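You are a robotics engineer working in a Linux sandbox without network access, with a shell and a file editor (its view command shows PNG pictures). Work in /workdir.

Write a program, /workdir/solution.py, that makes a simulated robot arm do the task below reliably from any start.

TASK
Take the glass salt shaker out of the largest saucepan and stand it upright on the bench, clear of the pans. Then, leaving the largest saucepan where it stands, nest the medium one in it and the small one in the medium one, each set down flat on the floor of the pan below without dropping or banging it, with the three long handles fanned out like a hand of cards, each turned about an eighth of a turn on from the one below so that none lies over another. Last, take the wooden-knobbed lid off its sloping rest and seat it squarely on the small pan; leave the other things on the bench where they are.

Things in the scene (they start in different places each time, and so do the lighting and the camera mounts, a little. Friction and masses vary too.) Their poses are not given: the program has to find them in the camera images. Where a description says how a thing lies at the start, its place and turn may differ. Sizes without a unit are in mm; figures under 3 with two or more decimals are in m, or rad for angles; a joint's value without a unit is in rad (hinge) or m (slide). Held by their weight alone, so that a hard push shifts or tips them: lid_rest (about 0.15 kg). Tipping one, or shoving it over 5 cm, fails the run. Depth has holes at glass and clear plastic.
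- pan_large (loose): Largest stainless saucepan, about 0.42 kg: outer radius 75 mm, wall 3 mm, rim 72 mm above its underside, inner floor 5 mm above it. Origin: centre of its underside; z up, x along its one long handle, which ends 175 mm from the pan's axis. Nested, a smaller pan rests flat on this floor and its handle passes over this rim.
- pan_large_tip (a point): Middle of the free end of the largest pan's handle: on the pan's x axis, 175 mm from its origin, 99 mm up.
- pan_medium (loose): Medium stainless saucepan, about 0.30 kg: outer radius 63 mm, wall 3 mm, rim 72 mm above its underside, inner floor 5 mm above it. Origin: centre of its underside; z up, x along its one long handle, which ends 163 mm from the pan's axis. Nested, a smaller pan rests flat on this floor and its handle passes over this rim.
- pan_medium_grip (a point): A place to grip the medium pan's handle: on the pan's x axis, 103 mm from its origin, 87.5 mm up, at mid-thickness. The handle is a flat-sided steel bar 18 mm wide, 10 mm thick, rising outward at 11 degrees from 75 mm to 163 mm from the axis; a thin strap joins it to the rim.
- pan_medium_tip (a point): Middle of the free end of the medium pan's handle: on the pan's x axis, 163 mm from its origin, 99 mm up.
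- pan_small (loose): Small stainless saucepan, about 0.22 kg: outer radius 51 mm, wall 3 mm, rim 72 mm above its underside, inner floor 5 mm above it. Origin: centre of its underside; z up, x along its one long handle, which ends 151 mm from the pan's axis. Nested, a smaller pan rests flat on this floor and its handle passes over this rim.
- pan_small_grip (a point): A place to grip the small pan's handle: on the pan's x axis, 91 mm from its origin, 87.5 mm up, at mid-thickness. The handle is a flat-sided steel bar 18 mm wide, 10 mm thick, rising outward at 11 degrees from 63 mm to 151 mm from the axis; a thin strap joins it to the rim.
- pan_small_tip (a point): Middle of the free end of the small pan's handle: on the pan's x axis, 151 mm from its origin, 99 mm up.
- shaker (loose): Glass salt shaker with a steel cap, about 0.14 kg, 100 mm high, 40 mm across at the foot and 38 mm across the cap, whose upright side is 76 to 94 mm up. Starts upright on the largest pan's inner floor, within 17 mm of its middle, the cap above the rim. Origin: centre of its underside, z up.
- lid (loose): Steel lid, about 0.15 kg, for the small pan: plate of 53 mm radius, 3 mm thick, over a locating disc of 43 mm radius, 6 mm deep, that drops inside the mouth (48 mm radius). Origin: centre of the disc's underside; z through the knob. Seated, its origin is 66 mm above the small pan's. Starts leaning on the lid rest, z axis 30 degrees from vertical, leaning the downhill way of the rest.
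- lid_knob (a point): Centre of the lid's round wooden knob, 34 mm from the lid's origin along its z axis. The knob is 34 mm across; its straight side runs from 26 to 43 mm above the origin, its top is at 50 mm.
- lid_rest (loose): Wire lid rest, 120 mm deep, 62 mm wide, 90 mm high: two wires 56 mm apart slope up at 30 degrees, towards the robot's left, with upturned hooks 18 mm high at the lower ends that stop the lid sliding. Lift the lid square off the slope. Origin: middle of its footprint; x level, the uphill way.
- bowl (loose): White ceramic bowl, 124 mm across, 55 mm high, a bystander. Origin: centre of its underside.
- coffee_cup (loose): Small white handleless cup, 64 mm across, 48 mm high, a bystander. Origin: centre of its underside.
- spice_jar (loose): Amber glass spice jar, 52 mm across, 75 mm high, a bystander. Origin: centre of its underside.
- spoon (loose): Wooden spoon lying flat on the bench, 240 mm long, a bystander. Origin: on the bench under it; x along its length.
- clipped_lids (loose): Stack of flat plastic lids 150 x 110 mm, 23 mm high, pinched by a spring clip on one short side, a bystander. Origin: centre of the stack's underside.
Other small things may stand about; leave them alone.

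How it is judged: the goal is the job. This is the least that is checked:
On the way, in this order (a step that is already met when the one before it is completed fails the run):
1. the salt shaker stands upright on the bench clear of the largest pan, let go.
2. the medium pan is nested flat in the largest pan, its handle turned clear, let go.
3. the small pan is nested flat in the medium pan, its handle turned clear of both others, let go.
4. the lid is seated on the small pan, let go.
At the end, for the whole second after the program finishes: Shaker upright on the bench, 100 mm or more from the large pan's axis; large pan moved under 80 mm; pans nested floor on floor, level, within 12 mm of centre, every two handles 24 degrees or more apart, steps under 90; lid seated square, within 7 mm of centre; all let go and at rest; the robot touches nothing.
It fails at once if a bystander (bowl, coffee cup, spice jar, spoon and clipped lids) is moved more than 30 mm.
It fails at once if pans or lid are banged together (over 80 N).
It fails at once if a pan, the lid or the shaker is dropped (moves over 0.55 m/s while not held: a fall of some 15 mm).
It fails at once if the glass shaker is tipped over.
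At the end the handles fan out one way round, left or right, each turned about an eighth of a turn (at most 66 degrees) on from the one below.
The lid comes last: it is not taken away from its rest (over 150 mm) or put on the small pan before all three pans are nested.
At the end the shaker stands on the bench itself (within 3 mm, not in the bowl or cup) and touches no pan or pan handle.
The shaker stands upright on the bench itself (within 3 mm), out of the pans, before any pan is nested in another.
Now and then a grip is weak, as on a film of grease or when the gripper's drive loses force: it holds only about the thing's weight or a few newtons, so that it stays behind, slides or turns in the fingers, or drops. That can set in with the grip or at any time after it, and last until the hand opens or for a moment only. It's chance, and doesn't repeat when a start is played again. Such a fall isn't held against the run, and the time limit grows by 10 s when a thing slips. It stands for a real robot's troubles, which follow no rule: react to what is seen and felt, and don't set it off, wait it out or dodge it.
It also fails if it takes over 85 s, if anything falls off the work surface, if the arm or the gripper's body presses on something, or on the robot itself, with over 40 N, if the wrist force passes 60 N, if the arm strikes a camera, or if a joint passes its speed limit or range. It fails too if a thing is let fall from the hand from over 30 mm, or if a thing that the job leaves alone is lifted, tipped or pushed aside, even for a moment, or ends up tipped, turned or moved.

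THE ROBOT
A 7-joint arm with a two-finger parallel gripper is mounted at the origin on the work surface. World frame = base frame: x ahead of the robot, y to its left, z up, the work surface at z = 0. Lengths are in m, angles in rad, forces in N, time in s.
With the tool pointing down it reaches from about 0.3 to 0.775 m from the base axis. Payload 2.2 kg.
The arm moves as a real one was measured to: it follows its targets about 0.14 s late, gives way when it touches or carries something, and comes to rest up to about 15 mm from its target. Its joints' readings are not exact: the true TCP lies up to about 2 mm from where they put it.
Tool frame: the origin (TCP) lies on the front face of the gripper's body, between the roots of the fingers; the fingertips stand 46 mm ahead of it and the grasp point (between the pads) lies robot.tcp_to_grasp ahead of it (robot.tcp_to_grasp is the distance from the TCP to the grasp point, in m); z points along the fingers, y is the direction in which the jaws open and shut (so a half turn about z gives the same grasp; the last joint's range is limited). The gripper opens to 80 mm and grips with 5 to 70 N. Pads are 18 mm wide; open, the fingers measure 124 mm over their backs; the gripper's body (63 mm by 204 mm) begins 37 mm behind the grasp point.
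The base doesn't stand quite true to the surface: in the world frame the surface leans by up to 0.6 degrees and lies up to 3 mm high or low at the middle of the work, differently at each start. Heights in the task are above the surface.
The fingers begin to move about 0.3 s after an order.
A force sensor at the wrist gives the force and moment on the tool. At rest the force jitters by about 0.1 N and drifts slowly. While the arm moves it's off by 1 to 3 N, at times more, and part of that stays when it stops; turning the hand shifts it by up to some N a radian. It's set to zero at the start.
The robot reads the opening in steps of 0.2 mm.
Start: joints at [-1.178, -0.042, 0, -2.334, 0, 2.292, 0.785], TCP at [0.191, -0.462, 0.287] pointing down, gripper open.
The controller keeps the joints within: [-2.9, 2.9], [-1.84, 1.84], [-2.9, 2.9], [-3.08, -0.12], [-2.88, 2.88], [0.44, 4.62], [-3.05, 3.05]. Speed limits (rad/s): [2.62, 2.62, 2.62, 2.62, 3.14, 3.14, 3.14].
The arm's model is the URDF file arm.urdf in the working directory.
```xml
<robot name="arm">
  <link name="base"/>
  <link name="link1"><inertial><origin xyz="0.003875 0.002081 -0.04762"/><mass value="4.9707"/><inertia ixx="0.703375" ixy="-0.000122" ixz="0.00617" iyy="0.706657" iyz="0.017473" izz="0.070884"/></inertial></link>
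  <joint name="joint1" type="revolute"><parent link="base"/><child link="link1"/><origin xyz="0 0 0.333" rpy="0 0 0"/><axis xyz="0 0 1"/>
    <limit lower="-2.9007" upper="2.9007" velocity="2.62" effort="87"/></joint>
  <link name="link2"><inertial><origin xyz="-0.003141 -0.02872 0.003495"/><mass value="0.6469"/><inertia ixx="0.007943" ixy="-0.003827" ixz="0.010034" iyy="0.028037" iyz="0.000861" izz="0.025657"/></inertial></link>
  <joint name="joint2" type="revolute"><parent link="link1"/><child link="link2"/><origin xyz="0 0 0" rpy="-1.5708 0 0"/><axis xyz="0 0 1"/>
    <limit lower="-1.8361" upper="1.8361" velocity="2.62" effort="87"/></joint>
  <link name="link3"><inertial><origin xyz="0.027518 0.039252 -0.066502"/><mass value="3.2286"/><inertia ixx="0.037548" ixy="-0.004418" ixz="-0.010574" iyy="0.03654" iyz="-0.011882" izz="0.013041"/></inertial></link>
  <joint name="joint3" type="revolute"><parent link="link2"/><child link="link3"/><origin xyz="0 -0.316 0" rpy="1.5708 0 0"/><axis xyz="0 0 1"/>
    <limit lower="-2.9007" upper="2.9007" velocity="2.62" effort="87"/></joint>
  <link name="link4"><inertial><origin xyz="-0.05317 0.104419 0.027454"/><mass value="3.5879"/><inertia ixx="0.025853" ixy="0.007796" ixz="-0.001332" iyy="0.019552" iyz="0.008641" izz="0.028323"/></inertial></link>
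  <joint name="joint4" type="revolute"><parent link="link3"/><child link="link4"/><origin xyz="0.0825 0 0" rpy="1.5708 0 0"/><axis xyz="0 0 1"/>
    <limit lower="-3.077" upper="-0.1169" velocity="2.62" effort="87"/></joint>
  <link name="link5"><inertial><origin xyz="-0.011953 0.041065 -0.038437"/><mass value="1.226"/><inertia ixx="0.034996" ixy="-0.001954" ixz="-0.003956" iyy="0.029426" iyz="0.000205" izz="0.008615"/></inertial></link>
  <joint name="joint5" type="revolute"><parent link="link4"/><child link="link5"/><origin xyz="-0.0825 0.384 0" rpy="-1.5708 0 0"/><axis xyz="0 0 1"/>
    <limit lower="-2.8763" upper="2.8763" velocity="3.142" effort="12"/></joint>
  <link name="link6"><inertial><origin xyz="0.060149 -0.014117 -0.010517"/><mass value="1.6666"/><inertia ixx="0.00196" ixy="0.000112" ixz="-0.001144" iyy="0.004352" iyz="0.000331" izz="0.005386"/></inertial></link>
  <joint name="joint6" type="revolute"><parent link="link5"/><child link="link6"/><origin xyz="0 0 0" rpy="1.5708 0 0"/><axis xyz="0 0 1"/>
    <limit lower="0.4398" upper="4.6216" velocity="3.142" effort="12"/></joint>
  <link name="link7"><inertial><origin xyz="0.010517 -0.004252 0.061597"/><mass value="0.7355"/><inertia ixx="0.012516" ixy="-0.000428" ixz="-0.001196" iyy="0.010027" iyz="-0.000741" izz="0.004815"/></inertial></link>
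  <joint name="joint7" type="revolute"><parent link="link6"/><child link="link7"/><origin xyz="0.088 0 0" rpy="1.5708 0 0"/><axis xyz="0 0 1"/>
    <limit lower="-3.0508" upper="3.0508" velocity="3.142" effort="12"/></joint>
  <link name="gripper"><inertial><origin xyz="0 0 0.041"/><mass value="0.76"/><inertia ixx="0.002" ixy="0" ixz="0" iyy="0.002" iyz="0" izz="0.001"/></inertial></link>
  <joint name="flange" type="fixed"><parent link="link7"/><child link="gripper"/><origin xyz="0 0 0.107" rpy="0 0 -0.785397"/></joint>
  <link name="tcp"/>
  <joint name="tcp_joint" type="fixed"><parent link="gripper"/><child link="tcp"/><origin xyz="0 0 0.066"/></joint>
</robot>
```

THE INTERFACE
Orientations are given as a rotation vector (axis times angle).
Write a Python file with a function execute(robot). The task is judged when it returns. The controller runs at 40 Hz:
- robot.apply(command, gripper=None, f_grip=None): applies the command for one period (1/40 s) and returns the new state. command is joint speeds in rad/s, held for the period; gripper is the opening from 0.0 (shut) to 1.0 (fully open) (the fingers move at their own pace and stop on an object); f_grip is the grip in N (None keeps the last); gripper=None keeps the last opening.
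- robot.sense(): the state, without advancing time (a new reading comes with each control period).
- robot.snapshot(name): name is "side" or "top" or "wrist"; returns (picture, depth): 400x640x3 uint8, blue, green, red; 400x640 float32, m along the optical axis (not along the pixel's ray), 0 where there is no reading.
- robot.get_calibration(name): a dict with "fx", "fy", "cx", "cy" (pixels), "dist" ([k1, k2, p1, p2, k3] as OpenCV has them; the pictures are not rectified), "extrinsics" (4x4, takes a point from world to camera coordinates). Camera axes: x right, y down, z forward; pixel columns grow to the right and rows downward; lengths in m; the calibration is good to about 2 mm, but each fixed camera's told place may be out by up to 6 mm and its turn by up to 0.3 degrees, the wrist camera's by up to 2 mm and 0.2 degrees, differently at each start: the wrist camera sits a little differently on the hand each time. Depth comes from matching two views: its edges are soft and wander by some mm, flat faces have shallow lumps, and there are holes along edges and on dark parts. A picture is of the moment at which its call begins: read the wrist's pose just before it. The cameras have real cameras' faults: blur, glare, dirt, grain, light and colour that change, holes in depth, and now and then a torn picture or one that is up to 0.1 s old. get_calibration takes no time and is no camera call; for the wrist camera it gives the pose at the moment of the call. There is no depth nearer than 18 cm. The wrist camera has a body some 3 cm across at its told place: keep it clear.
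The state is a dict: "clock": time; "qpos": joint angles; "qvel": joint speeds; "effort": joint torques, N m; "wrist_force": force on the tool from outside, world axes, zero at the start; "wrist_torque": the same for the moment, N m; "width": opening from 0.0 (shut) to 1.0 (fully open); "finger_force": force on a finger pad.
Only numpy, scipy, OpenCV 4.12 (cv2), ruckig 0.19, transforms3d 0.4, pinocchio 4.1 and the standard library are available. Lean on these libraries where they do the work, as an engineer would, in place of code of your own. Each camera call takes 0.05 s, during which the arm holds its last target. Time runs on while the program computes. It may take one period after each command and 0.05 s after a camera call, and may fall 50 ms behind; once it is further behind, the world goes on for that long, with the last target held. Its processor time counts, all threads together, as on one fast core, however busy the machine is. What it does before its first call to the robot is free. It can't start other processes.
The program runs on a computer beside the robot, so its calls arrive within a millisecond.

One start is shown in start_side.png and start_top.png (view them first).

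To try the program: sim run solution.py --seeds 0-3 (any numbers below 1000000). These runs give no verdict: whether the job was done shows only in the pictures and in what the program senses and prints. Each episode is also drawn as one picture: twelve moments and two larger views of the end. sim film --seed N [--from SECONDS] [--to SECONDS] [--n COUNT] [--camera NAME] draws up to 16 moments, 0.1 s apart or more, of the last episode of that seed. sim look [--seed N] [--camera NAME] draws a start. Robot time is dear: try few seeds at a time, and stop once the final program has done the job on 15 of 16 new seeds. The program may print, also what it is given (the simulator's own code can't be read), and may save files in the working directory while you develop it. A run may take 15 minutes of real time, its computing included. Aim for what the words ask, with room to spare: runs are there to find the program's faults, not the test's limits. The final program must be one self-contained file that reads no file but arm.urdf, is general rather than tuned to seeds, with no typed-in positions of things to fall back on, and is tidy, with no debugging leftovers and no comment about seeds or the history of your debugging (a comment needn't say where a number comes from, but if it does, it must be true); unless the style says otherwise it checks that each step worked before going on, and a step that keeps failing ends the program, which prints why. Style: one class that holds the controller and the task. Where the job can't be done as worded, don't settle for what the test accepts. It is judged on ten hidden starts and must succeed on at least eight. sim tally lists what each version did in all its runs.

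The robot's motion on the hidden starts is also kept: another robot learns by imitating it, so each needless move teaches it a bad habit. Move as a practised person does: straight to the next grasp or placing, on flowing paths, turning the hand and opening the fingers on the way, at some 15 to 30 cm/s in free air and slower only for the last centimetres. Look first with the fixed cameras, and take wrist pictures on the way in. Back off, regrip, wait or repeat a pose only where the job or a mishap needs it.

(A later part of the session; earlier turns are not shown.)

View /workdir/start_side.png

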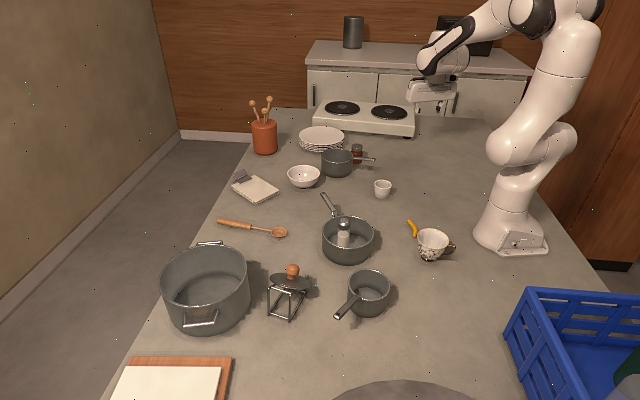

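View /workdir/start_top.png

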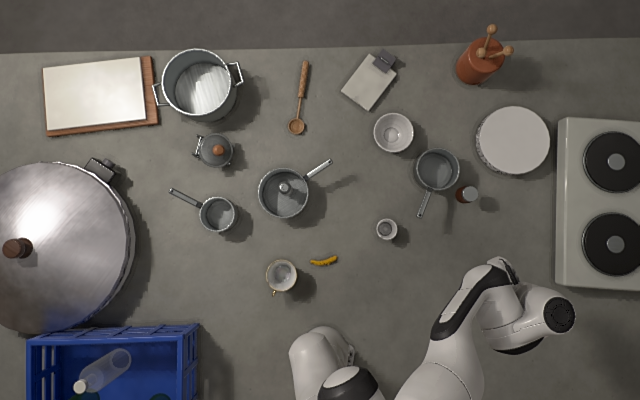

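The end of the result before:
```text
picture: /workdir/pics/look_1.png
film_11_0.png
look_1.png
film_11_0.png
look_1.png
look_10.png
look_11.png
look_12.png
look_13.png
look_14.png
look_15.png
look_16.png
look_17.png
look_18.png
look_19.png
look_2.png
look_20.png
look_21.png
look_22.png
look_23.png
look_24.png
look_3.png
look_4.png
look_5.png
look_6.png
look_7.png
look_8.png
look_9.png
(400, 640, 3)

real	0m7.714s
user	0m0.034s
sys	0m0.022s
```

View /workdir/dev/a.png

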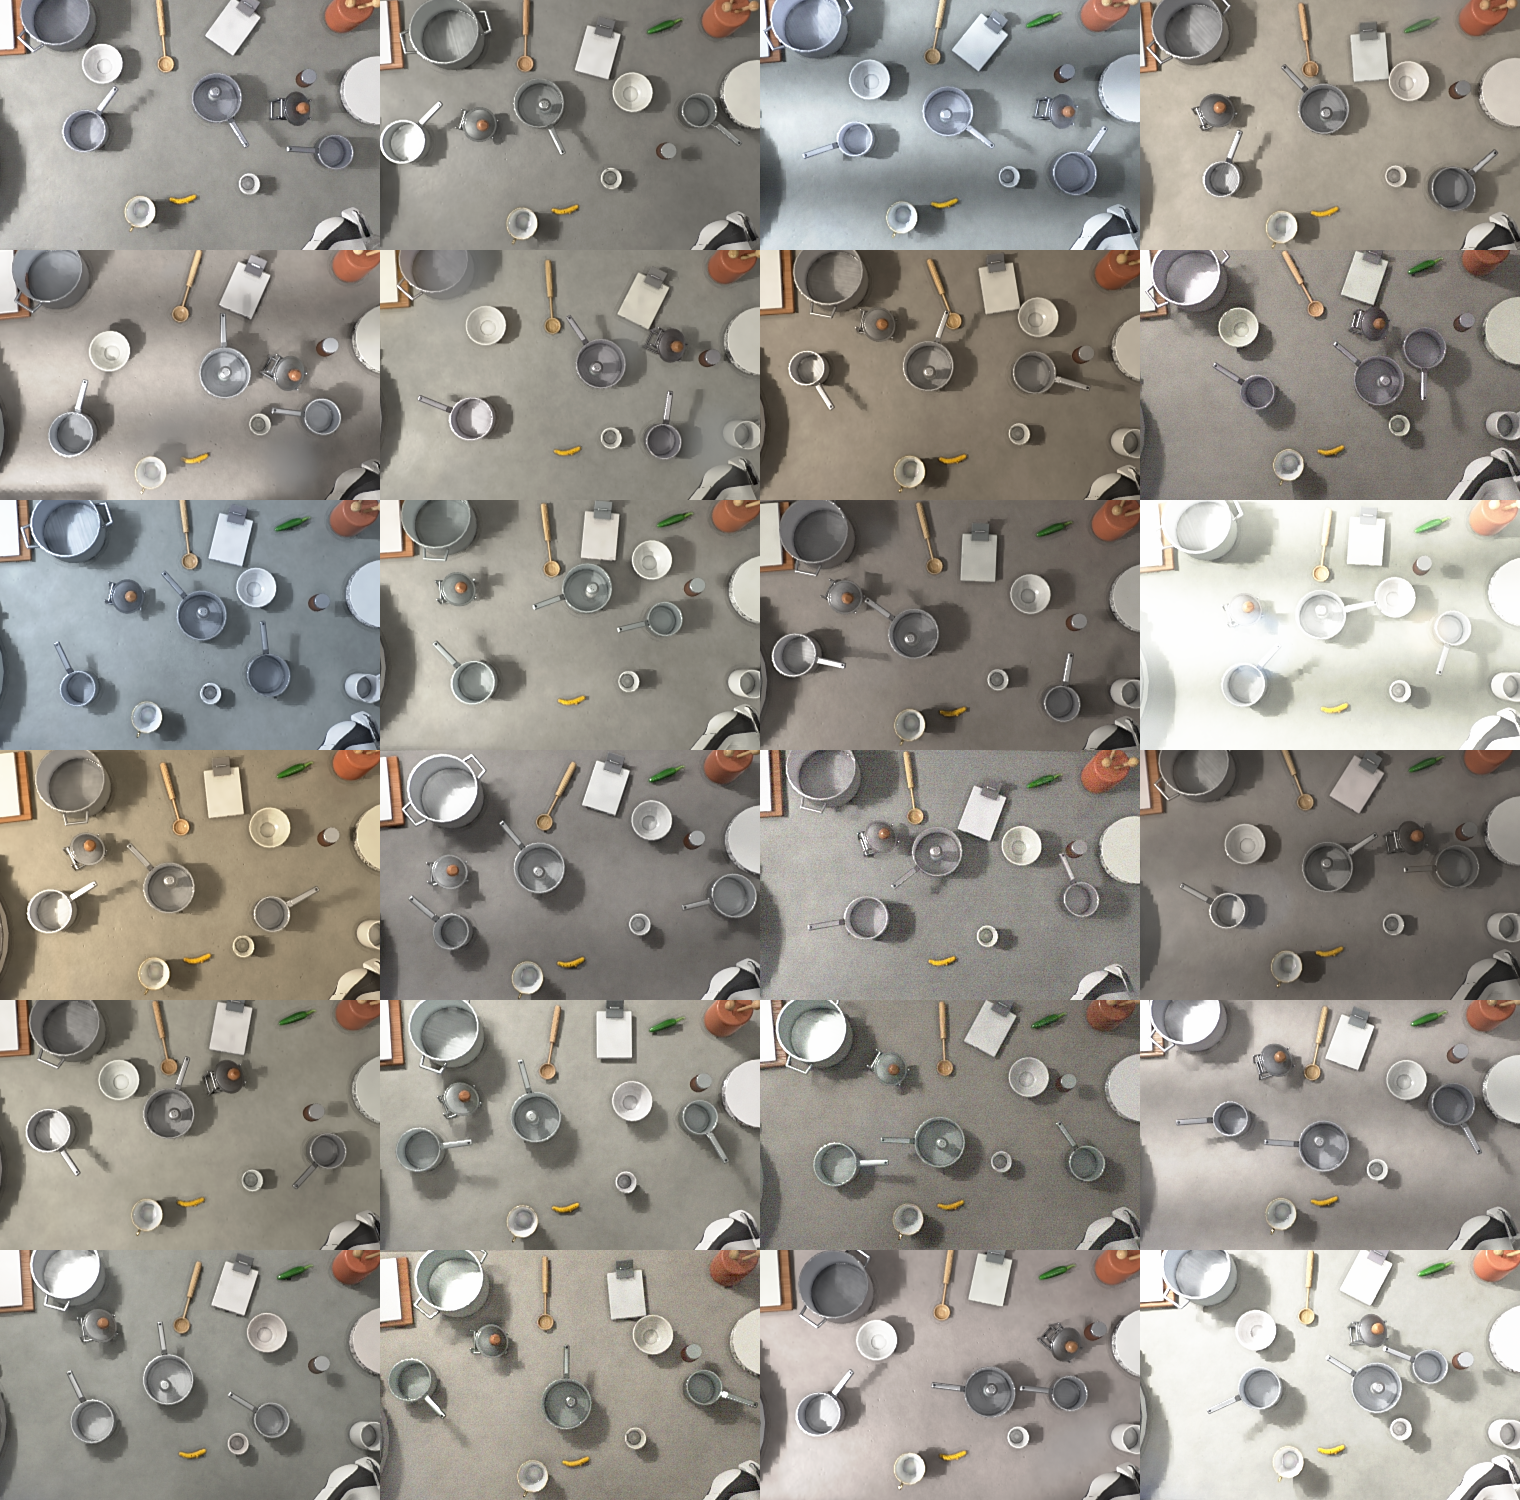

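```bash
cd /workdir; cat > solution.py <<'E'
"""Take the shaker out of the large saucepan, nest the three pans with fanned handles, seat the lid.

A pose, of the hand or of a thing, is the vector (x, y, z, yaw, tilt about x, tilt about y) in
world axes. The hand's pose is that of its grasp point; with no tilt its fingers point down.
"""
from dataclasses import dataclass
from itertools import product

import cv2
import numpy as np
import pinocchio as pin
import ruckig
from scipy import ndimage
from scipy.spatial import cKDTree

DT = 1 / 40
UP = np.array([0, 0, 1.0, 0, 0, 0])

# The arm's servo, as identified from its joint torques: springs and dampers at the joints and
# at the flange, working against dry friction.
JOINT_STIFFNESS = np.diag([40.0, 30, 50, 25, 35, 25, 10])
JOINT_DAMPING = np.diag([4.0, 6, 5, 5, 3, 2, 1])
FLANGE_STIFFNESS = np.diag([400.0] * 3 + [15.0] * 3)
FLANGE_DAMPING = np.diag([37.0] * 3 + [2.0] * 3)
FRICTION = np.array([0.7, 1.3, 0.6, 0.8, 0.4, 0.45, 0.35])
SERVO_DELAY = 0.04

# Motion: (speed, acceleration) of the grasp point.
TRAVEL, CAREFUL, CREEP = (0.28, 0.9), (0.16, 0.5), (0.02, 0.3)
TURN_SPEED, TURN_ACCELERATION = 1.5, 4.0
VIEW_RISE = 0.135  # hand this far above a grip: the wrist camera has depth on the thing

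# The things.
RIM, FLOOR, LID_SEAT = 0.072, 0.005, 0.066
HANDLE_SLOPE = np.tan(np.radians(11))
LID_LEAN = np.radians(30)
MAX_OPENING = 0.080

# The map of the bench: its near right corner, its cell size and its number of cells.
MAP_CORNER, CELL, MAP_SHAPE = np.array([0.16, -0.60]), 0.004, (180, 300)

MAX_TRIES = 4


class Mishap(Exception):
    """A step went wrong and may be tried again."""


class Failure(Exception):
    """The job can't go on."""


@dataclass(eq=False)
class Thing:
    """A known shape, how it is held, and where it is believed to be."""
    name: str
    points: np.ndarray    # on its surface, in its own frame
    normals: np.ndarray
    outline: np.ndarray   # fewer points, for judging clearance
    radius: float
    mass: float
    grips: list           # places to grip in its own frame, the best first
    width: float          # across the grip
    force: float
    has_handle: bool = False
    pose: np.ndarray = None


class PanNester:
    """The arm's controller, its perception and the task."""

    def __init__(self, robot):
        self.robot = robot
        self.model = pin.buildModelFromUrdf("arm.urdf")
        self.data = self.model.createData()
        self.tcp = self.model.getFrameId("tcp")
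        self.flange = self.model.getFrameId("gripper")

        self.large = self.make_pan("large pan", 0.075, 0.42)
        self.medium = self.make_pan("medium pan", 0.063, 0.30)
        self.small = self.make_pan("small pan", 0.051, 0.22)
        self.shaker = self.make_round(
            "shaker", [(0, .100), (.012, .100), (.017, .098), (.019, .094), (.019, .076),
                       (.020, 0), (0, 0)], mass=0.14, grip_height=0.085, width=0.038, force=40)
        self.lid = self.make_round(
            "lid", [(0, .050), (.009, .0495), (.014, .047), (.017, .043), (.017, .026),
                    (.009, .015), (.033, .0125), (.053, .009), (.053, .006), (.043, .006),
                    (.043, 0), (0, 0)], mass=0.15, grip_height=0.034, width=0.034, force=40)
        self.things = [self.large, self.medium, self.small, self.shaker, self.lid]
        self.below = {self.medium: self.large, self.small: self.medium, self.lid: self.small}

        self.state = robot.sense()
        self.reach = robot.tcp_to_grasp
        self.rays = {name: self.pixel_rays(name, step) for name, step in (("top", 1), ("wrist", 3))}
        self.target = self.state["qpos"].copy()   # the servo's target: the sum of all commands
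        self.wanted = self.target.copy()          # where the joints should be
        self.trim = np.zeros(7)                   # integral action, as joint torques
        self.offset = np.zeros(7)                 # how far the target is set off from `wanted`
        self.rest = self.hand_pose(self.target[0])
        self.legs = []
        self.opening, self.grip_force = MAX_OPENING, 40
        self.held = self.hold = None
        self.load = 0.0

        self.bench = self.clutter = self.busy = None
        self.fan = None
        self.shaker_spot = None

    # ------------------------------------------------------------------ geometry

    @staticmethod
    def wrap(angle):
        return (angle + np.pi) % (2 * np.pi) - np.pi

    @staticmethod
    def rotation(pose):
        return pin.exp3(np.array([pose[4], pose[5], 0.0])) @ pin.rpy.rpyToMatrix(0, 0, pose[3])

    @classmethod
    def to_world(cls, pose, points):
        return points @ cls.rotation(pose).T + pose[:3]

    @classmethod
    def to_local(cls, pose, points):
        return (points - pose[:3]) @ cls.rotation(pose)

    @classmethod
    def pose_from(cls, position, rotation, yaw_near):
        """The pose vector of a position and a rotation matrix, with its yaw near `yaw_near`."""
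        axis = np.array([-rotation[1, 2], rotation[0, 2], 0.0])
        sine = np.linalg.norm(axis)
        tilt = axis * np.arctan2(sine, rotation[2, 2]) / max(sine, 1e-9)
        level = pin.exp3(-tilt) @ rotation
        yaw = yaw_near + cls.wrap(np.arctan2(level[1, 0], level[0, 0]) - yaw_near)
        return np.array([*position, yaw, tilt[0], tilt[1]])

    @staticmethod
    def revolve(profile, step):
        """Points and outward normals of an (r, z) outline, given from the top of the axis down."""
        rings = []
        for a, b in zip(np.array(profile[:-1]), np.array(profile[1:])):
            length = np.linalg.norm(b - a)
            outward, upward = (a[1] - b[1]) / length, (b[0] - a[0]) / length
            count = int(np.ceil(length / step))
            for r, z in a + np.outer((np.arange(count) + 0.5) / count, b - a):
                turn = np.linspace(0, 2 * np.pi, int(2 * np.pi * r / step) + 3, endpoint=False)
                c, s, one = np.cos(turn), np.sin(turn), np.ones_like(turn)
                rings.append(np.c_[r * c, r * s, z * one, outward * c, outward * s, upward * one])
        return np.vstack(rings)

    @staticmethod
    def handle_point(radius, out):
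        """The middle of a pan's handle, `out` beyond its wall."""
        return np.array([radius + out, 0, 0.0875 + (out - 0.040) * HANDLE_SLOPE])

    @classmethod
    def make_pan(cls, name, radius, mass):
        inner = radius - 0.003
        profile = [(0, FLOOR), (inner, FLOOR), (inner, RIM), (radius, RIM), (radius, 0), (0, 0)]
        section = [(0, y, .005, -HANDLE_SLOPE, 0, 1) for y in (-.006, -.002, .002, .006)]
        section += [(0, .009 * s, z, 0, s, 0) for s in (-1, 1) for z in (-.004, 0, .004)]
        bar = np.vstack([np.array(section) + np.r_[cls.handle_point(radius, out), 0, 0, 0]
                         for out in np.linspace(0.012, 0.100, 23)])
        bar[:, 3:] /= np.linalg.norm(bar[:, 3:], axis=1, keepdims=True)
        surface = np.vstack([cls.revolve(profile, 0.004), bar])
        hull = cls.revolve([(inner, RIM), (radius, RIM), (radius, 0), (inner, 0)], 0.015)
        grips = [cls.handle_point(radius, out) for out in (0.034, 0.048)]
        return Thing(name, surface[:, :3], surface[:, 3:], np.vstack([hull, bar[::3]])[:, :3],
                     radius, mass, grips, width=0.018, force=70, has_handle=True)

    @classmethod
    def make_round(cls, name, profile, mass, grip_height, width, force):
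        surface = cls.revolve(profile, 0.003)
        return Thing(name, surface[:, :3], surface[:, 3:], cls.revolve(profile, 0.012)[:, :3],
                     max(r for r, _ in profile), mass, [np.array([0, 0, grip_height])], width, force)

    @staticmethod
    def hand_outline(opening):
        """Points on the fingers, the gripper's body, the camera and the wrist."""
        def block(*spans):
            return list(product(*(np.linspace(a, b, int(abs(b - a) / 0.016) + 2) for a, b in spans)))
        points = block((-.032, .032), (-.102, .102), (.037, .037))
        points += block((-.032, .032), (-.102, .102), (.09, .09))
        points += block((.05, .086), (-.04, -.006), (.065, .065))
        points += block((-.05, .05), (-.05, .05), (.15, .15))
        for side in (-1, 1):
            points += block((-.009, .009), (side * opening / 2, side * (opening / 2 + .018)),
                            (-.009, .020))
        return np.array(points)

    def hand_for(self, pose, hold):
        """The hand's pose on a thing at `pose`; a hold is (point gripped, yaw from the thing's)."""
        point, yaw = hold
        return np.r_[self.to_world(pose, point), pose[3] + yaw, pose[4:]]

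    def thing_in(self, hand, hold):
        """The pose of the thing in a hand: the inverse of hand_for."""
        pose = np.r_[hand[:3], hand[3] - hold[1], hand[4:]]
        pose[:3] = self.to_world(pose, -hold[0])
        return pose

    # ------------------------------------------------------------------ arm control

    def kinematics(self, q):
        """Position and rotation of the hand (z up, against the fingers) at joint angles q."""
        pin.framesForwardKinematics(self.model, self.data, q)
        tcp = self.data.oMf[self.tcp]
        return tcp.translation + self.reach * tcp.rotation[:, 2], tcp.rotation * [1, -1, -1]

    def hand_pose(self, yaw_near=None):
        """The measured pose of the hand."""
        yaw_near = self.planned()[3] if yaw_near is None else yaw_near
        return self.pose_from(*self.kinematics(self.state["qpos"]), yaw_near)

    def jacobian(self, q, frame):
        return pin.computeFrameJacobian(self.model, self.data, q, frame, pin.LOCAL_WORLD_ALIGNED)

    def joints_for(self, pose, q, steps=3):
        """Inverse kinematics from the guess q, with the elbow's swivel (joint 3) left alone."""
        goal = self.rotation(pose)
        for _ in range(steps):
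            position, rotation = self.kinematics(q)
            error = np.r_[pose[:3] - position + self.reach * (goal - rotation)[:, 2],
                          pin.log3(goal @ rotation.T)]
            J = self.jacobian(q, self.tcp) * [1, 1, 0, 1, 1, 1, 1]
            q = q + J.T @ np.linalg.solve(J @ J.T + 1e-4 * np.eye(6), error)
        return q

    def reachable(self, pose):
        bearing = np.arctan2(pose[1], pose[0])
        guess = np.array([bearing, 0.3, 0, -2.0, 0, 2.3, bearing + np.pi / 4 - pose[3]])
        q = self.joints_for(pose, guess, steps=8)
        return bool(np.linalg.norm(self.kinematics(q)[0] - pose[:3]) < 0.001 and q[3] < -0.7
                    and np.all(q > self.model.lowerPositionLimit + 0.15)
                    and np.all(q < self.model.upperPositionLimit - 0.15))

    def go(self, pose, pace=TRAVEL):
        """Start a jerk-limited leg to `pose`. Legs add up, so overlapping ones round the corner."""
        change = pose - self.destination()
        length = max(np.linalg.norm(change[:3]), 1e-4)
        turn = max(abs(change[3]), 2 * np.linalg.norm(change[4:]), 1e-4)
        acceleration = min(pace[1] / length, TURN_ACCELERATION / turn)
        request, profile = ruckig.InputParameter(1), ruckig.Trajectory(1)
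        request.current_position, request.target_position = [0.0], [1.0]
        request.max_velocity = [min(pace[0] / length, TURN_SPEED / turn)]
        request.max_acceleration, request.max_jerk = [acceleration], [6 * acceleration]
        ruckig.Ruckig(1).calculate(request, profile)
        self.legs.append((None, profile, change))

    def destination(self):
        return self.rest + sum(change for _, _, change in self.legs)

    def planned(self, ahead=0.0):
        """Where the legs put the hand, `ahead` seconds from now."""
        pose = self.rest.copy()
        for start, profile, change in self.legs:
            if start is not None:
                time = min(max(self.state["clock"] + ahead - start, 0.0), profile.duration)
                pose += change * profile.at_time(time)[0][0]
        return pose

    def to_go(self, axes=slice(0, 3)):
        return np.linalg.norm((self.destination() - self.planned())[axes])

    def halt(self):
        """Drop the remaining legs and stay where the hand is."""
        self.rest, self.legs = self.hand_pose(), []

    def tick(self):
        """One control period: set the servo's target so that the hand keeps to its plan."""
        self.state = self.robot.sense()
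        now, q, speed = self.state["clock"], self.state["qpos"], self.state["qvel"]
        legs, self.legs = self.legs, []
        for start, profile, change in legs:
            start = now + SERVO_DELAY if start is None else start
            if now > start + profile.duration:
                self.rest = self.rest + change
            else:
                self.legs.append((start, profile, change))

        self.wanted = self.joints_for(self.planned(), self.wanted)
        soon = self.joints_for(self.planned(SERVO_DELAY), self.wanted, 2)
        later = self.joints_for(self.planned(2 * SERVO_DELAY), soon, 2)
        velocity = (later - self.wanted) / (2 * SERVO_DELAY)
        acceleration = (later - 2 * soon + self.wanted) / SERVO_DELAY ** 2
        error = self.wanted - q

        J = self.jacobian(q, self.flange)
        stiffness = JOINT_STIFFNESS + J.T @ FLANGE_STIFFNESS @ J
        damping = JOINT_DAMPING + J.T @ FLANGE_DAMPING @ J
        weight = 9.81 * self.held.mass if self.held else 0.0
        self.load += 0.2 * (weight - self.load)
        self.trim = np.clip(self.trim + 3 * DT * stiffness @ error, -2 * FRICTION, 2 * FRICTION)
        torque = (damping @ (velocity + 0.7 * ((soon - self.wanted) / SERVO_DELAY - speed))
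                  + pin.crba(self.model, self.data, q) @ acceleration
                  + FRICTION * np.tanh((velocity + 3 * error) / 0.02)
                  + J[2] * self.load + self.trim)
        self.offset += 0.7 * (np.linalg.solve(stiffness, torque) + 1.5 * error - self.offset)

        limit = 0.8 * self.model.velocityLimit
        command = np.clip((soon + self.offset - self.target) / DT, -limit, limit)
        self.target = self.target + command * DT
        self.state = self.robot.apply(command, self.opening / MAX_OPENING, self.grip_force)

    # ------------------------------------------------------------------ perception

    def pixel_rays(self, camera, step):
        lens = self.robot.get_calibration(camera)
        matrix = np.array([[lens["fx"], 0, lens["cx"]], [0, lens["fy"], lens["cy"]], [0, 0, 1]])
        pixels = np.dstack(np.meshgrid(np.arange(0.0, 640, step), np.arange(0.0, 400, step)))
        rays = cv2.undistortPoints(pixels.reshape(-1, 1, 2), matrix, lens["dist"])
        return np.dstack([rays.reshape(pixels.shape), np.ones(pixels.shape[:2])])

    def camera_pose(self, camera):
        return np.linalg.inv(self.robot.get_calibration(camera)["extrinsics"])

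    def above_bench(self, points):
        return points[..., 2] - points[..., :2] @ self.bench[:2] - self.bench[2]

    @staticmethod
    def cells_of(xy):
        cells = np.rint((xy - MAP_CORNER) / CELL).astype(int)
        return tuple(np.clip(cells[..., i], 0, MAP_SHAPE[i] - 1) for i in (0, 1))

    def height_map(self, points):
        """The greatest height over the bench in each cell, NaN where nothing was seen."""
        heights = np.full(MAP_SHAPE, -1.0)
        np.maximum.at(heights, self.cells_of(points[:, :2]), self.above_bench(points))
        heights[[0, -1]] = heights[:, [0, -1]] = -1.0
        heights = np.where(heights > -1, heights, ndimage.maximum_filter(heights, 3))
        return np.where(heights > -1, heights, np.nan)

    def top_view(self):
        """The top camera's points, less the arm, and their colours: the median of three shots."""
        camera = self.camera_pose("top")
        pictures, depths = zip(*(self.robot.snapshot("top") for _ in range(3)))
        depths = np.sort(depths, axis=0)
        depth = np.where(depths[1] > 0, depths[1], depths[2])
        points = (self.rays["top"] * depth[..., None]) @ camera[:3, :3].T + camera[:3, 3]
        arm = cv2.dilate(np.uint8((points[..., 2] > 0.23) & (depth > 0)), np.ones((9, 9)))
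        seen = (depth > 0) & (arm == 0)
        return points[seen], cv2.blur(pictures[-1], (3, 3))[seen].astype(float)

    def survey(self):
        """Find the bench, the things and the clutter from above."""
        points, colours = self.top_view()
        flat = points[(np.abs(points - [0.5, 0, 0]) < [0.3, 0.45, 0.025]).all(axis=1)][::7]
        for _ in range(4):
            self.bench = np.linalg.lstsq(np.c_[flat[:, :2], np.ones(len(flat))], flat[:, 2])[0]
            miss = self.above_bench(flat)
            flat = flat[np.abs(miss) < 2.5 * miss.std()]
        heights = self.height_map(points)
        for thing in self.things:
            score, thing.pose = self.detect(thing, heights)
            if score < 0.4:
                raise Failure(f"can't find the {thing.name}")

        # Flat things hardly show in depth, but differ from the bench in hue.
        hue = colours / (colours.sum(axis=1, keepdims=True) + 30) 
        hue -= hue.mean(axis=1, keepdims=True)
        tinted = np.linalg.norm(hue - np.median(hue, axis=0), axis=1) > 0.06
        self.busy = ~(heights < 0.015)
        self.busy[self.cells_of(points[tinted, :2])] = True

        known = np.zeros(MAP_SHAPE, bool)
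        for thing in self.things:
            known[self.cells_of(self.to_world(thing.pose, thing.points)[:, :2])] = True
        heights[ndimage.binary_dilation(known, iterations=3)] = 0
        self.clutter = np.vstack([
            np.c_[np.argwhere(heights[::2, ::2] > z - 0.005) * 2 * CELL + MAP_CORNER,
                  np.full(np.sum(heights[::2, ::2] > z - 0.005), z)]
            for z in np.arange(0.025, 0.23, 0.01)])

    def detect(self, thing, heights):
        """The best match for a thing in a height map, as (score from 0 to 1, rough pose)."""
        def circle(radius, count=24):
            turn = np.linspace(0, 2 * np.pi, count, endpoint=False)
            return radius * np.c_[np.cos(turn), np.sin(turn)]

        def share(places, offsets, low, high):
            """For each place, the share of the offsets whose height is within the band."""
            seen = heights[self.cells_of(places[:, None] + offsets)]
            return np.mean(((seen > low) & (seen < high)) + 0.5 * np.isnan(seen), axis=1)

        def places_where(mask):
            return np.argwhere(mask) * CELL + MAP_CORNER

        def pose_at(xy, height, yaw=0.0, tilt=(0.0, 0.0)):
            return np.array([*xy, self.bench @ [*xy, 1] + height, yaw, *tilt])

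        matches = [(0.0, None)]
        if thing.has_handle:
            cells = np.hypot(*np.mgrid[-24:25, -24:25]) * CELL
            bands = [np.abs(cells - thing.radius - out) < 0.003 for out in (-0.001, -0.016, 0.014)]
            ridge = sum(weight * band / band.sum() for weight, band in zip((1, -.5, -.5), bands))
            ring = cv2.filter2D(np.clip(np.nan_to_num(heights, nan=0.03), 0, 0.06), -1, ridge) / 0.05
            for xy in places_where((ring == ndimage.maximum_filter(ring, 9)) & (ring > 0.3)):
                yaws = np.radians(np.arange(0, 360, 2))
                along = thing.radius + np.linspace(0.012, 0.092, 11)
                bars = xy + np.c_[np.cos(yaws), np.sin(yaws)][:, None] * along[:, None]
                seen = heights[self.cells_of(bars)]
                handle = np.mean(((seen > 0.065) & (seen < 0.125)) + 0.5 * np.isnan(seen), axis=1)
                best = np.argmax(ndimage.gaussian_filter1d(handle, 2, mode="wrap"))
                matches.append((ring[self.cells_of(xy)] * handle[best], pose_at(xy, 0, yaws[best])))
        elif thing is self.shaker:
            places = places_where((heights > 0.08) & (heights < 0.125))
            places = places[np.linalg.norm(places - self.large.pose[:2], axis=1) < 0.045]
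            if len(places) >= 10:
                matches.append((1.0, pose_at(np.median(places, axis=0), FLOOR)))
        else:
            places = places_where((heights > 0.09) & (heights < 0.135))
            plate = np.vstack([circle(0.030, 12), circle(0.044)])
            plate = np.c_[plate, np.full(len(plate), 0.011)]
            knob = np.c_[circle(0.008, 6), np.full(6, 0.049)]
            for downhill in np.radians(np.arange(-135, -44, 15)):
                tilt = LID_LEAN * np.array([-np.sin(downhill), np.cos(downhill)])
                leaning = np.r_[0, 0, 0.063, 0, tilt]
                top, ring = self.to_world(leaning, knob), self.to_world(leaning, plate)
                centre = top[:, :2].mean(axis=0)
                ring = ring[np.linalg.norm(ring[:, :2] - centre, axis=1) > 0.023]
                score = np.prod([share(places, part[:, :2] - centre, part[:, 2] - 0.012,
                                       part[:, 2] + 0.012) for part in (top, ring)], axis=0)
                if len(score):
                    matches.append((score.max(),
                                    pose_at(places[score.argmax()] - centre, 0.063, 0, tilt)))
        return max(matches, key=lambda match: match[0])

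    def wrist_view(self):
        """The wrist camera's pose, its depth picture and the points in it."""
        camera = self.camera_pose("wrist")
        depth = self.robot.snapshot("wrist")[1]
        coarse = depth[::3, ::3]
        points = self.rays["wrist"][coarse > 0] * coarse[coarse > 0, None]
        return camera, depth, points @ camera[:3, :3].T + camera[:3, 3]

    def project(self, camera, points):
        """Wrist pixels (column, row) and depths of points, and which of them can have a reading."""
        lens = self.robot.get_calibration("wrist")
        seen = (points - camera[:3, 3]) @ camera[:3, :3]
        plane = seen[:, :2] / np.maximum(seen[:, 2:], 0.01)
        plane *= 1 + lens["dist"][0] * np.minimum(np.sum(plane ** 2, axis=1, keepdims=True), 2)
        pixels = np.rint(plane * [lens["fx"], lens["fy"]] + [lens["cx"], lens["cy"]]).astype(int)
        inside = (pixels >= 0).all(axis=1) & (pixels < [640, 400]).all(axis=1)
        return pixels, seen[:, 2], inside & (seen[:, 2] > 0.183)

    def fit(self, thing, pose, view):
        """Refine a thing's pose on a wrist view (point-to-plane ICP); None if it isn't there."""
        camera, depth, points = view
        size = np.linalg.norm(thing.points, axis=1).max()
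        points = points[np.linalg.norm(points - pose[:3], axis=1) < size + 0.02]
        points = points[self.above_bench(points) > 0.003]
        sight = self.to_local(pose, camera[:3, 3]) - thing.points
        facing = np.sum(sight * thing.normals, axis=1) / np.linalg.norm(sight, axis=1)
        surface, normals = thing.points[facing > 0], thing.normals[facing > 0]
        tree = cKDTree(surface, balanced_tree=False)
        points = points[::len(points) // 2500 + 1]
        gap = tree.query(self.to_local(pose, points), distance_upper_bound=0.025)[0]
        for other in self.things:
            if other is not thing and np.linalg.norm(other.pose[:2] - pose[:2]) < 0.03:
                rival = cKDTree(self.to_world(other.pose, other.points), balanced_tree=False)
                gap[rival.query(points, distance_upper_bound=0.006)[0] < gap - 0.002] = np.inf
        points = points[np.isfinite(gap)]
        points = points[::len(points) // 900 + 1]

        # Turns that the shape doesn't show are held where they are.
        steady = np.diag([0.01] * 3 + [1e3 if thing is self.shaker else 1e-3] * 2
                         + [1e-3 if thing.has_handle else 1e3])
        position, rotation = pose[:3].copy(), self.rotation(pose)
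        for gate in (0.020, 0.016, 0.012, 0.009, 0.007, 0.005, 0.004, 0.004):
            local = (points - position) @ rotation
            gap, nearest = tree.query(local, distance_upper_bound=gate)
            local, nearest = local[gap < gate], nearest[gap < gate]
            if len(local) < 60:
                return None
            normal = normals[nearest]
            miss = np.sum((local - surface[nearest]) * normal, axis=1)
            J = np.c_[normal, np.cross(local, normal)]
            weighted = J.T / (1 + (3 * miss / gate) ** 2)
            step = np.linalg.solve(weighted @ J + steady, weighted @ miss)
            position, rotation = position + rotation @ step[:3], rotation @ pin.exp3(step[3:])
        pose = self.pose_from(position, rotation, pose[3])

        # The fit stands if the camera sees the surface rather than through it.
        solid = (facing > 0.3) & (thing.points[:, 2] > (0.08 if thing is self.shaker else 0))
        pixels, expected, inside = self.project(camera, self.to_world(pose, thing.points[solid]))
        seen = depth[pixels[inside, 1], pixels[inside, 0]]
        beyond = (seen - expected[inside])[seen > 0]
        matched, missing = np.sum(np.abs(beyond) < 0.004), np.sum(beyond > 0.006)
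        return pose if matched > 60 and missing < 0.25 * matched else None

    def in_view(self, thing):
        """Whether the wrist camera would get depth on a thing's grip and on its base."""
        marks = self.to_world(thing.pose, np.array([thing.grips[0] + [0, 0, 0.016], [0, 0, 0]]))
        return self.project(self.camera_pose("wrist"), marks)[2].all()

    def measure(self, thing, pictures=6):
        """Fix a thing's pose from wrist pictures, moving on meanwhile. A picture may be late or
        torn, so two must agree. Returns whether they did."""
        poses = []
        for _ in range(pictures):
            pose = self.fit(thing, thing.pose, self.wrist_view())
            self.tick()
            if pose is None:
                continue
            marks = np.array([[0, 0, 0], thing.grips[0]])
            for earlier in poses:
                if np.abs(self.to_world(pose, marks) - self.to_world(earlier, marks)).max() < 0.002:
                    thing.pose = (pose + earlier) / 2
                    return True
            poses.append(pose)
            self.tick()
        return False
E
cat > dev/armsim.py <<'E'
import numpy as np, pinocchio as pin, pickle
class Fake:
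    tcp_to_grasp=.0374
    def __init__(s,k=0,fs=1.):
        s.m=pin.buildModelFromUrdf('arm.urdf'); s.d=s.m.createData(); s.D=pickle.load(open(f'data/s{k}.pkl','rb'))
        s.q=np.array([-1.178,-.042,0,-2.334,0,2.292,.785]); s.v=np.zeros(7); s.qt=s.q.copy(); s.t=0; s.hist=[s.q.copy()]*10; s.fs=fs; s.n=0; s.log=[]; s.w=1.; s.load=0
    def sense(s): return dict(clock=s.t,qpos=s.q.copy(),qvel=s.v+np.random.randn(7)*.003,width=s.w,finger_force=0,wrist_force=np.zeros(3),wrist_torque=np.zeros(3))
    def get_calibration(s,n): return s.D[n][0]
    def snapshot(s,n):
        s.apply(np.zeros(7));s.apply(np.zeros(7)); s.n+=1
        return s.D['top2' if n=='top' and s.n%2 else n][1:]
    def apply(s,c,g=None,f=None):
        h=.0025; s.log.append(c)
        for i in range(10):
            s.qt=s.qt+c*h; s.hist=s.hist[1:]+[s.qt]
            J=pin.computeFrameJacobian(s.m,s.d,s.q,s.m.getFrameId('gripper'),pin.LOCAL_WORLD_ALIGNED)
            K=np.diag([40,30,50,25,35,25,10.])+J.T@np.diag([400]*3+[15.]*3)@J; B=np.diag([4,6,5,5,3,2,1.])+J.T@np.diag([37]*3+[2.]*3)@J
            M=pin.crba(s.m,s.d,s.q)+np.diag([.1,.3,.15,.1,.06,.06,.03])
            tau=K@(s.hist[0]-s.q)-B@s.v+np.array([.1,1.2,.15,-.55,0,0,0])-J[2]*s.load
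            F=s.fs*np.array([.8,1.5,.6,.85,.5,.5,.39]); Mi=np.linalg.inv(M+h*B); v=s.v+h*Mi@tau; f=np.zeros(7)
            for it in range(4):
                for j in range(7):
                    n=np.clip(f[j]-v[j]/(h*Mi[j,j]),-F[j],F[j]); v+=h*Mi[:,j]*(n-f[j]); f[j]=n
            s.v=v; s.q=s.q+h*v
        s.t+=.025; return s.sense()
E
cat > dev/t1.py <<'E'
import sys,time; sys.path.insert(0,'.')
from solution import *
from armsim import Fake
import pickle
np.set_printoptions(precision=1,suppress=True,linewidth=200)
for fs in (1,.6,1.4):
    r=Fake(0,fs); c=PanNester(r); 
    for p,pace in [([.55,0,.22,0,0,0],TRAVEL),([.55,0,.09,0,0,0],TRAVEL),([.55,0,.18,0,0,0],TRAVEL),([.4,.3,.18,2,0,0],TRAVEL),([.4,.3,.09,2,0,0],CAREFUL),([.4,.3,.08,2,0,0],CREEP),([.68,-.2,.22,1,0,0],TRAVEL),([.68,-.2,.09,1,.52,0],TRAVEL)]:
        c.go(np.array(p,float),pace); E=[]; t=r.t
        while c.legs: c.tick(); E.append(c.hand_pose()-c.planned())
        E=np.array(E)*1e3; e=E[-1]; T=r.t-t
        for i in range(12): c.tick()
        print(fs,round(T,2),'max',abs(E).max(0),'end',e,'after',(c.hand_pose()-c.planned())*1e3)
    print(np.abs(np.diff(r.log,axis=0)).mean(0)*100,np.abs(r.log).max(0))
np.set_printoptions(precision=3)
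import cv2
from util import col
ims=[]
for k in range(10):
    r=Fake(k); r.apply=lambda *a:0; c=PanNester(r); t=time.time(); c.survey(); t=time.time()-t
    H=c.height_map(c.top_view()[0]); print(k,round(t,2),len(c.clutter),[round(c.detect(x,H)[0],2) for x in c.things],c.lid.pose)
    im=col(np.nan_to_num(H),~np.isnan(H)); im[c.busy&(H<.015)]=(255,0,255)
    for x in c.things:
        p=c.to_world(x.pose,x.outline); p=p[x.outline[:,2]>(.068 if x is not c.lid else .006)]; im[c.cells_of(p[:,:2])]=255
    ims.append(cv2.resize(im[::-1,::-1],None,fx=2,fy=2,interpolation=0))
ims+=[ims[0]*0]*2
cv2.imwrite('dev/a.png',np.vstack([np.hstack(ims[i:i+3]) for i in range(0,12,3)]))
E
python3 dev/t1.py
```

View /workdir/dev/a.png

```text
1 2.65 max [1.  1.5 2.8 3.  3.1 1.6] end [ 0.7 -0.  -0.5 -1.1  0.  -0.7] after [ 0.7  0.  -0.6 -1.   0.  -0.7]
1 1.02 max [1.2 0.2 2.4 1.  0.  1.5] end [ 0.2  0.2 -0.2 -0.7  0.  -0.2] after [ 0.2  0.2 -0.2 -0.6  0.  -0.2]
1 0.9 max [1.  0.3 2.  0.6 0.  0.9] end [-0.7  0.3  0.3 -0.5  0.   0. ] after [-0.7  0.3  0.3 -0.5  0.   0. ]
1 1.95 max [1.2 1.3 1.1 3.3 1.5 2.1] end [ 0.   0.1 -0.1  1.9  1.2 -1.6] after [-0.   0.1 -0.1  1.9  1.1 -1.5]
1 1.13 max [0.4 0.2 1.6 2.  1.2 1.7] end [-0.2 -0.1 -0.3  2.  -0.2  0.2] after [-0.2 -0.1 -0.3  2.  -0.2  0.2]
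1 0.8 max [0.5 0.3 0.9 2.  0.4 0.6] end [-0.3 -0.2 -0.   1.5 -0.4  0.5] after [-0.3 -0.3  0.   1.  -0.4  0.5]
1 2.65 max [1.  1.6 1.2 3.8 0.8 1.1] end [ 1.  -0.1 -0.4  0.5  0.   0. ] after [ 0.9 -0.1 -0.4  0.4  0.   0. ]
1 1.3 max [1.1 0.3 1.7 2.1 2.4 0.8] end [ 0.4  0.  -0.2 -0.5  0.2 -0.3] after [ 0.4  0.  -0.2 -0.6  0.2 -0.3]
[1.3 3.3 1.  3.2 1.2 2.3 2.1] [0.7 0.6 0.1 1.  0.8 0.6 1.2]
0.6 2.65 max [1.2 0.7 2.2 2.9 1.6 2.7] end [ 0.7 -0.1 -0.4  0.7  0.   0.7] after [-0.  -0.1  0.2  0.7  0.   0.2]
0.6 1.02 max [1.3 0.1 1.5 0.8 0.  2.2] end [ 0.9 -0.  -0.3  0.8  0.  -1.4] after [ 0.3 -0.   0.   0.8  0.  -0.9]
0.6 0.9 max [1.  0.  2.2 0.9 0.  2.5] end [-1.  -0.   0.3  0.6  0.   1.5] after [-0.5 -0.   0.1  0.5  0.   0.2]
0.6 1.95 max [0.8 1.3 1.2 3.6 1.  1.9] end [ 0.6  0.6 -0.5  1.6 -0.2  0.3] after [ 0.4  0.4 -0.2  1.3  0.  -0. ]
0.6 1.13 max [0.6 0.4 1.  1.3 0.5 0.7] end [ 0.4  0.3 -0.5  0.7  0.3 -0.4] after [ 0.4  0.3 -0.1  0.4  0.4 -0.5]
0.6 0.8 max [0.4 0.3 0.7 0.4 0.3 0.5] end [-0.4 -0.3  0.   0.3 -0.3  0.4] after [-0.4 -0.3  0.   0.1 -0.3  0.4]
0.6 2.65 max [1.2 0.8 1.3 2.8 1.1 1.5] end [ 0.9  0.  -0.3 -0.3  0.1  0.1] after [-0.1  0.3  0.5 -0.3  0.  -0.1]
0.6 1.3 max [0.6 0.7 0.9 2.  2.  1.3] end [ 0.5 -0.  -0.2  0.6  0.5 -0.6] after [-0.1  0.2  0.   0.4  0.9  0.2]
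[1.4 3.6 1.1 3.5 1.2 2.5 2.2] [0.7 0.6 0.1 1.  0.9 0.6 1.2]
1.4 2.65 max [2.7 2.3 3.3 4.7 5.3 4.8] end [ 0.6  0.  -0.4 -2.9  0.  -2.4] after [ 0.6  0.1 -0.4 -2.7  0.  -2.4]
1.4 1.02 max [0.6 0.4 3.  2.7 0.  4.4] end [-0.6  0.4 -0.2 -1.3  0.   1.1] after [-0.6  0.4 -0.2 -0.9  0.   1.1]
1.4 0.9 max [1.2 0.5 4.3 0.9 0.  3.9] end [ 0.1  0.5 -0.6 -0.3  0.  -1. ] after [ 0.1  0.5 -0.6 -0.2  0.  -1. ]
1.4 1.95 max [2.5 2.2 2.3 3.2 2.7 5.2] end [-0.9 -0.7  0.6  2.   1.8 -2.4] after [-0.8 -0.5  0.7  2.1  2.  -2.7]
1.4 1.13 max [1.4 1.  1.9 2.3 2.1 2.7] end [-0.3 -0.1 -0.2  2.3 -0.5  0.7] after [-0.3 -0.1 -0.2  2.4 -0.5  0.7]
1.4 0.8 max [0.7 0.4 1.  2.4 0.5 0.7] end [-0.7 -0.3  0.2  2.3 -0.3  0.4] after [-0.6 -0.3  0.2  2.3 -0.2  0.3]
1.4 2.65 max [2.3 2.7 3.3 4.9 2.  2.9] end [ 0.8 -0.2 -0.4  1.4 -0.  -0.1] after [ 0.8 -0.3 -0.5  1.3 -0.  -0.1]
1.4 1.3 max [1.  0.3 2.  5.7 3.9 1.2] end [ 0.4  0.  -0.1 -1.7  0.  -0.2] after [ 0.4  0.  -0.1 -1.8  0.  -0.2]
[1.4 3.1 1.1 3.1 1.2 2.5 2.3] [0.7 0.7 0.1 1.  0.9 0.8 1.2]
0 0.32 6421 [np.float64(0.67), np.float64(0.69), np.float64(0.69), 1.0, np.float64(0.77)] [ 0.696 -0.139  0.068  0.     0.524  0.   ]
1 0.19 6499 [np.float64(0.66), np.float64(0.71), np.float64(0.61), 1.0, np.float64(0.76)] [0.604 0.273 0.068 0.    0.453 0.262]
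2 0.19 6710 [np.float64(0.53), np.float64(0.72), np.float64(0.69), 1.0, np.float64(0.93)] [ 0.666  0.252  0.063  0.     0.506 -0.136]
3 0.21 6148 [np.float64(0.63), np.float64(0.7), np.float64(0.72), 1.0, np.float64(0.77)] [ 0.646 -0.268  0.062  0.     0.506  0.136]
4 0.14 5823 [np.float64(0.65), np.float64(0.6), np.float64(0.74), 1.0, np.float64(0.8)] [ 0.682  0.16   0.062  0.     0.506 -0.136]
5 0.2 6776 [np.float64(0.67), np.float64(0.66), np.float64(0.74), 1.0, np.float64(0.73)] [ 0.628 -0.227  0.062  0.     0.524  0.   ]
6 0.19 6734 [np.float64(0.64), np.float64(0.69), np.float64(0.57), 1.0, np.float64(0.79)] [ 0.662 -0.224  0.065  0.     0.506 -0.136]
7 0.21 6770 [np.float64(0.63), np.float64(0.69), np.float64(0.62), 1.0, np.float64(0.9)] [ 0.522 -0.352  0.067  0.     0.506  0.136]
8 0.21 6763 [np.float64(0.62), np.float64(0.33), np.float64(0.76), 1.0, np.float64(0.77)] [ 0.62  -0.251  0.07   0.     0.453  0.262]
9 0.14 5816 [np.float64(0.62), np.float64(0.67), np.float64(0.62), 1.0, np.float64(0.93)] [0.666 0.24  0.066 0.    0.506 0.136]
```

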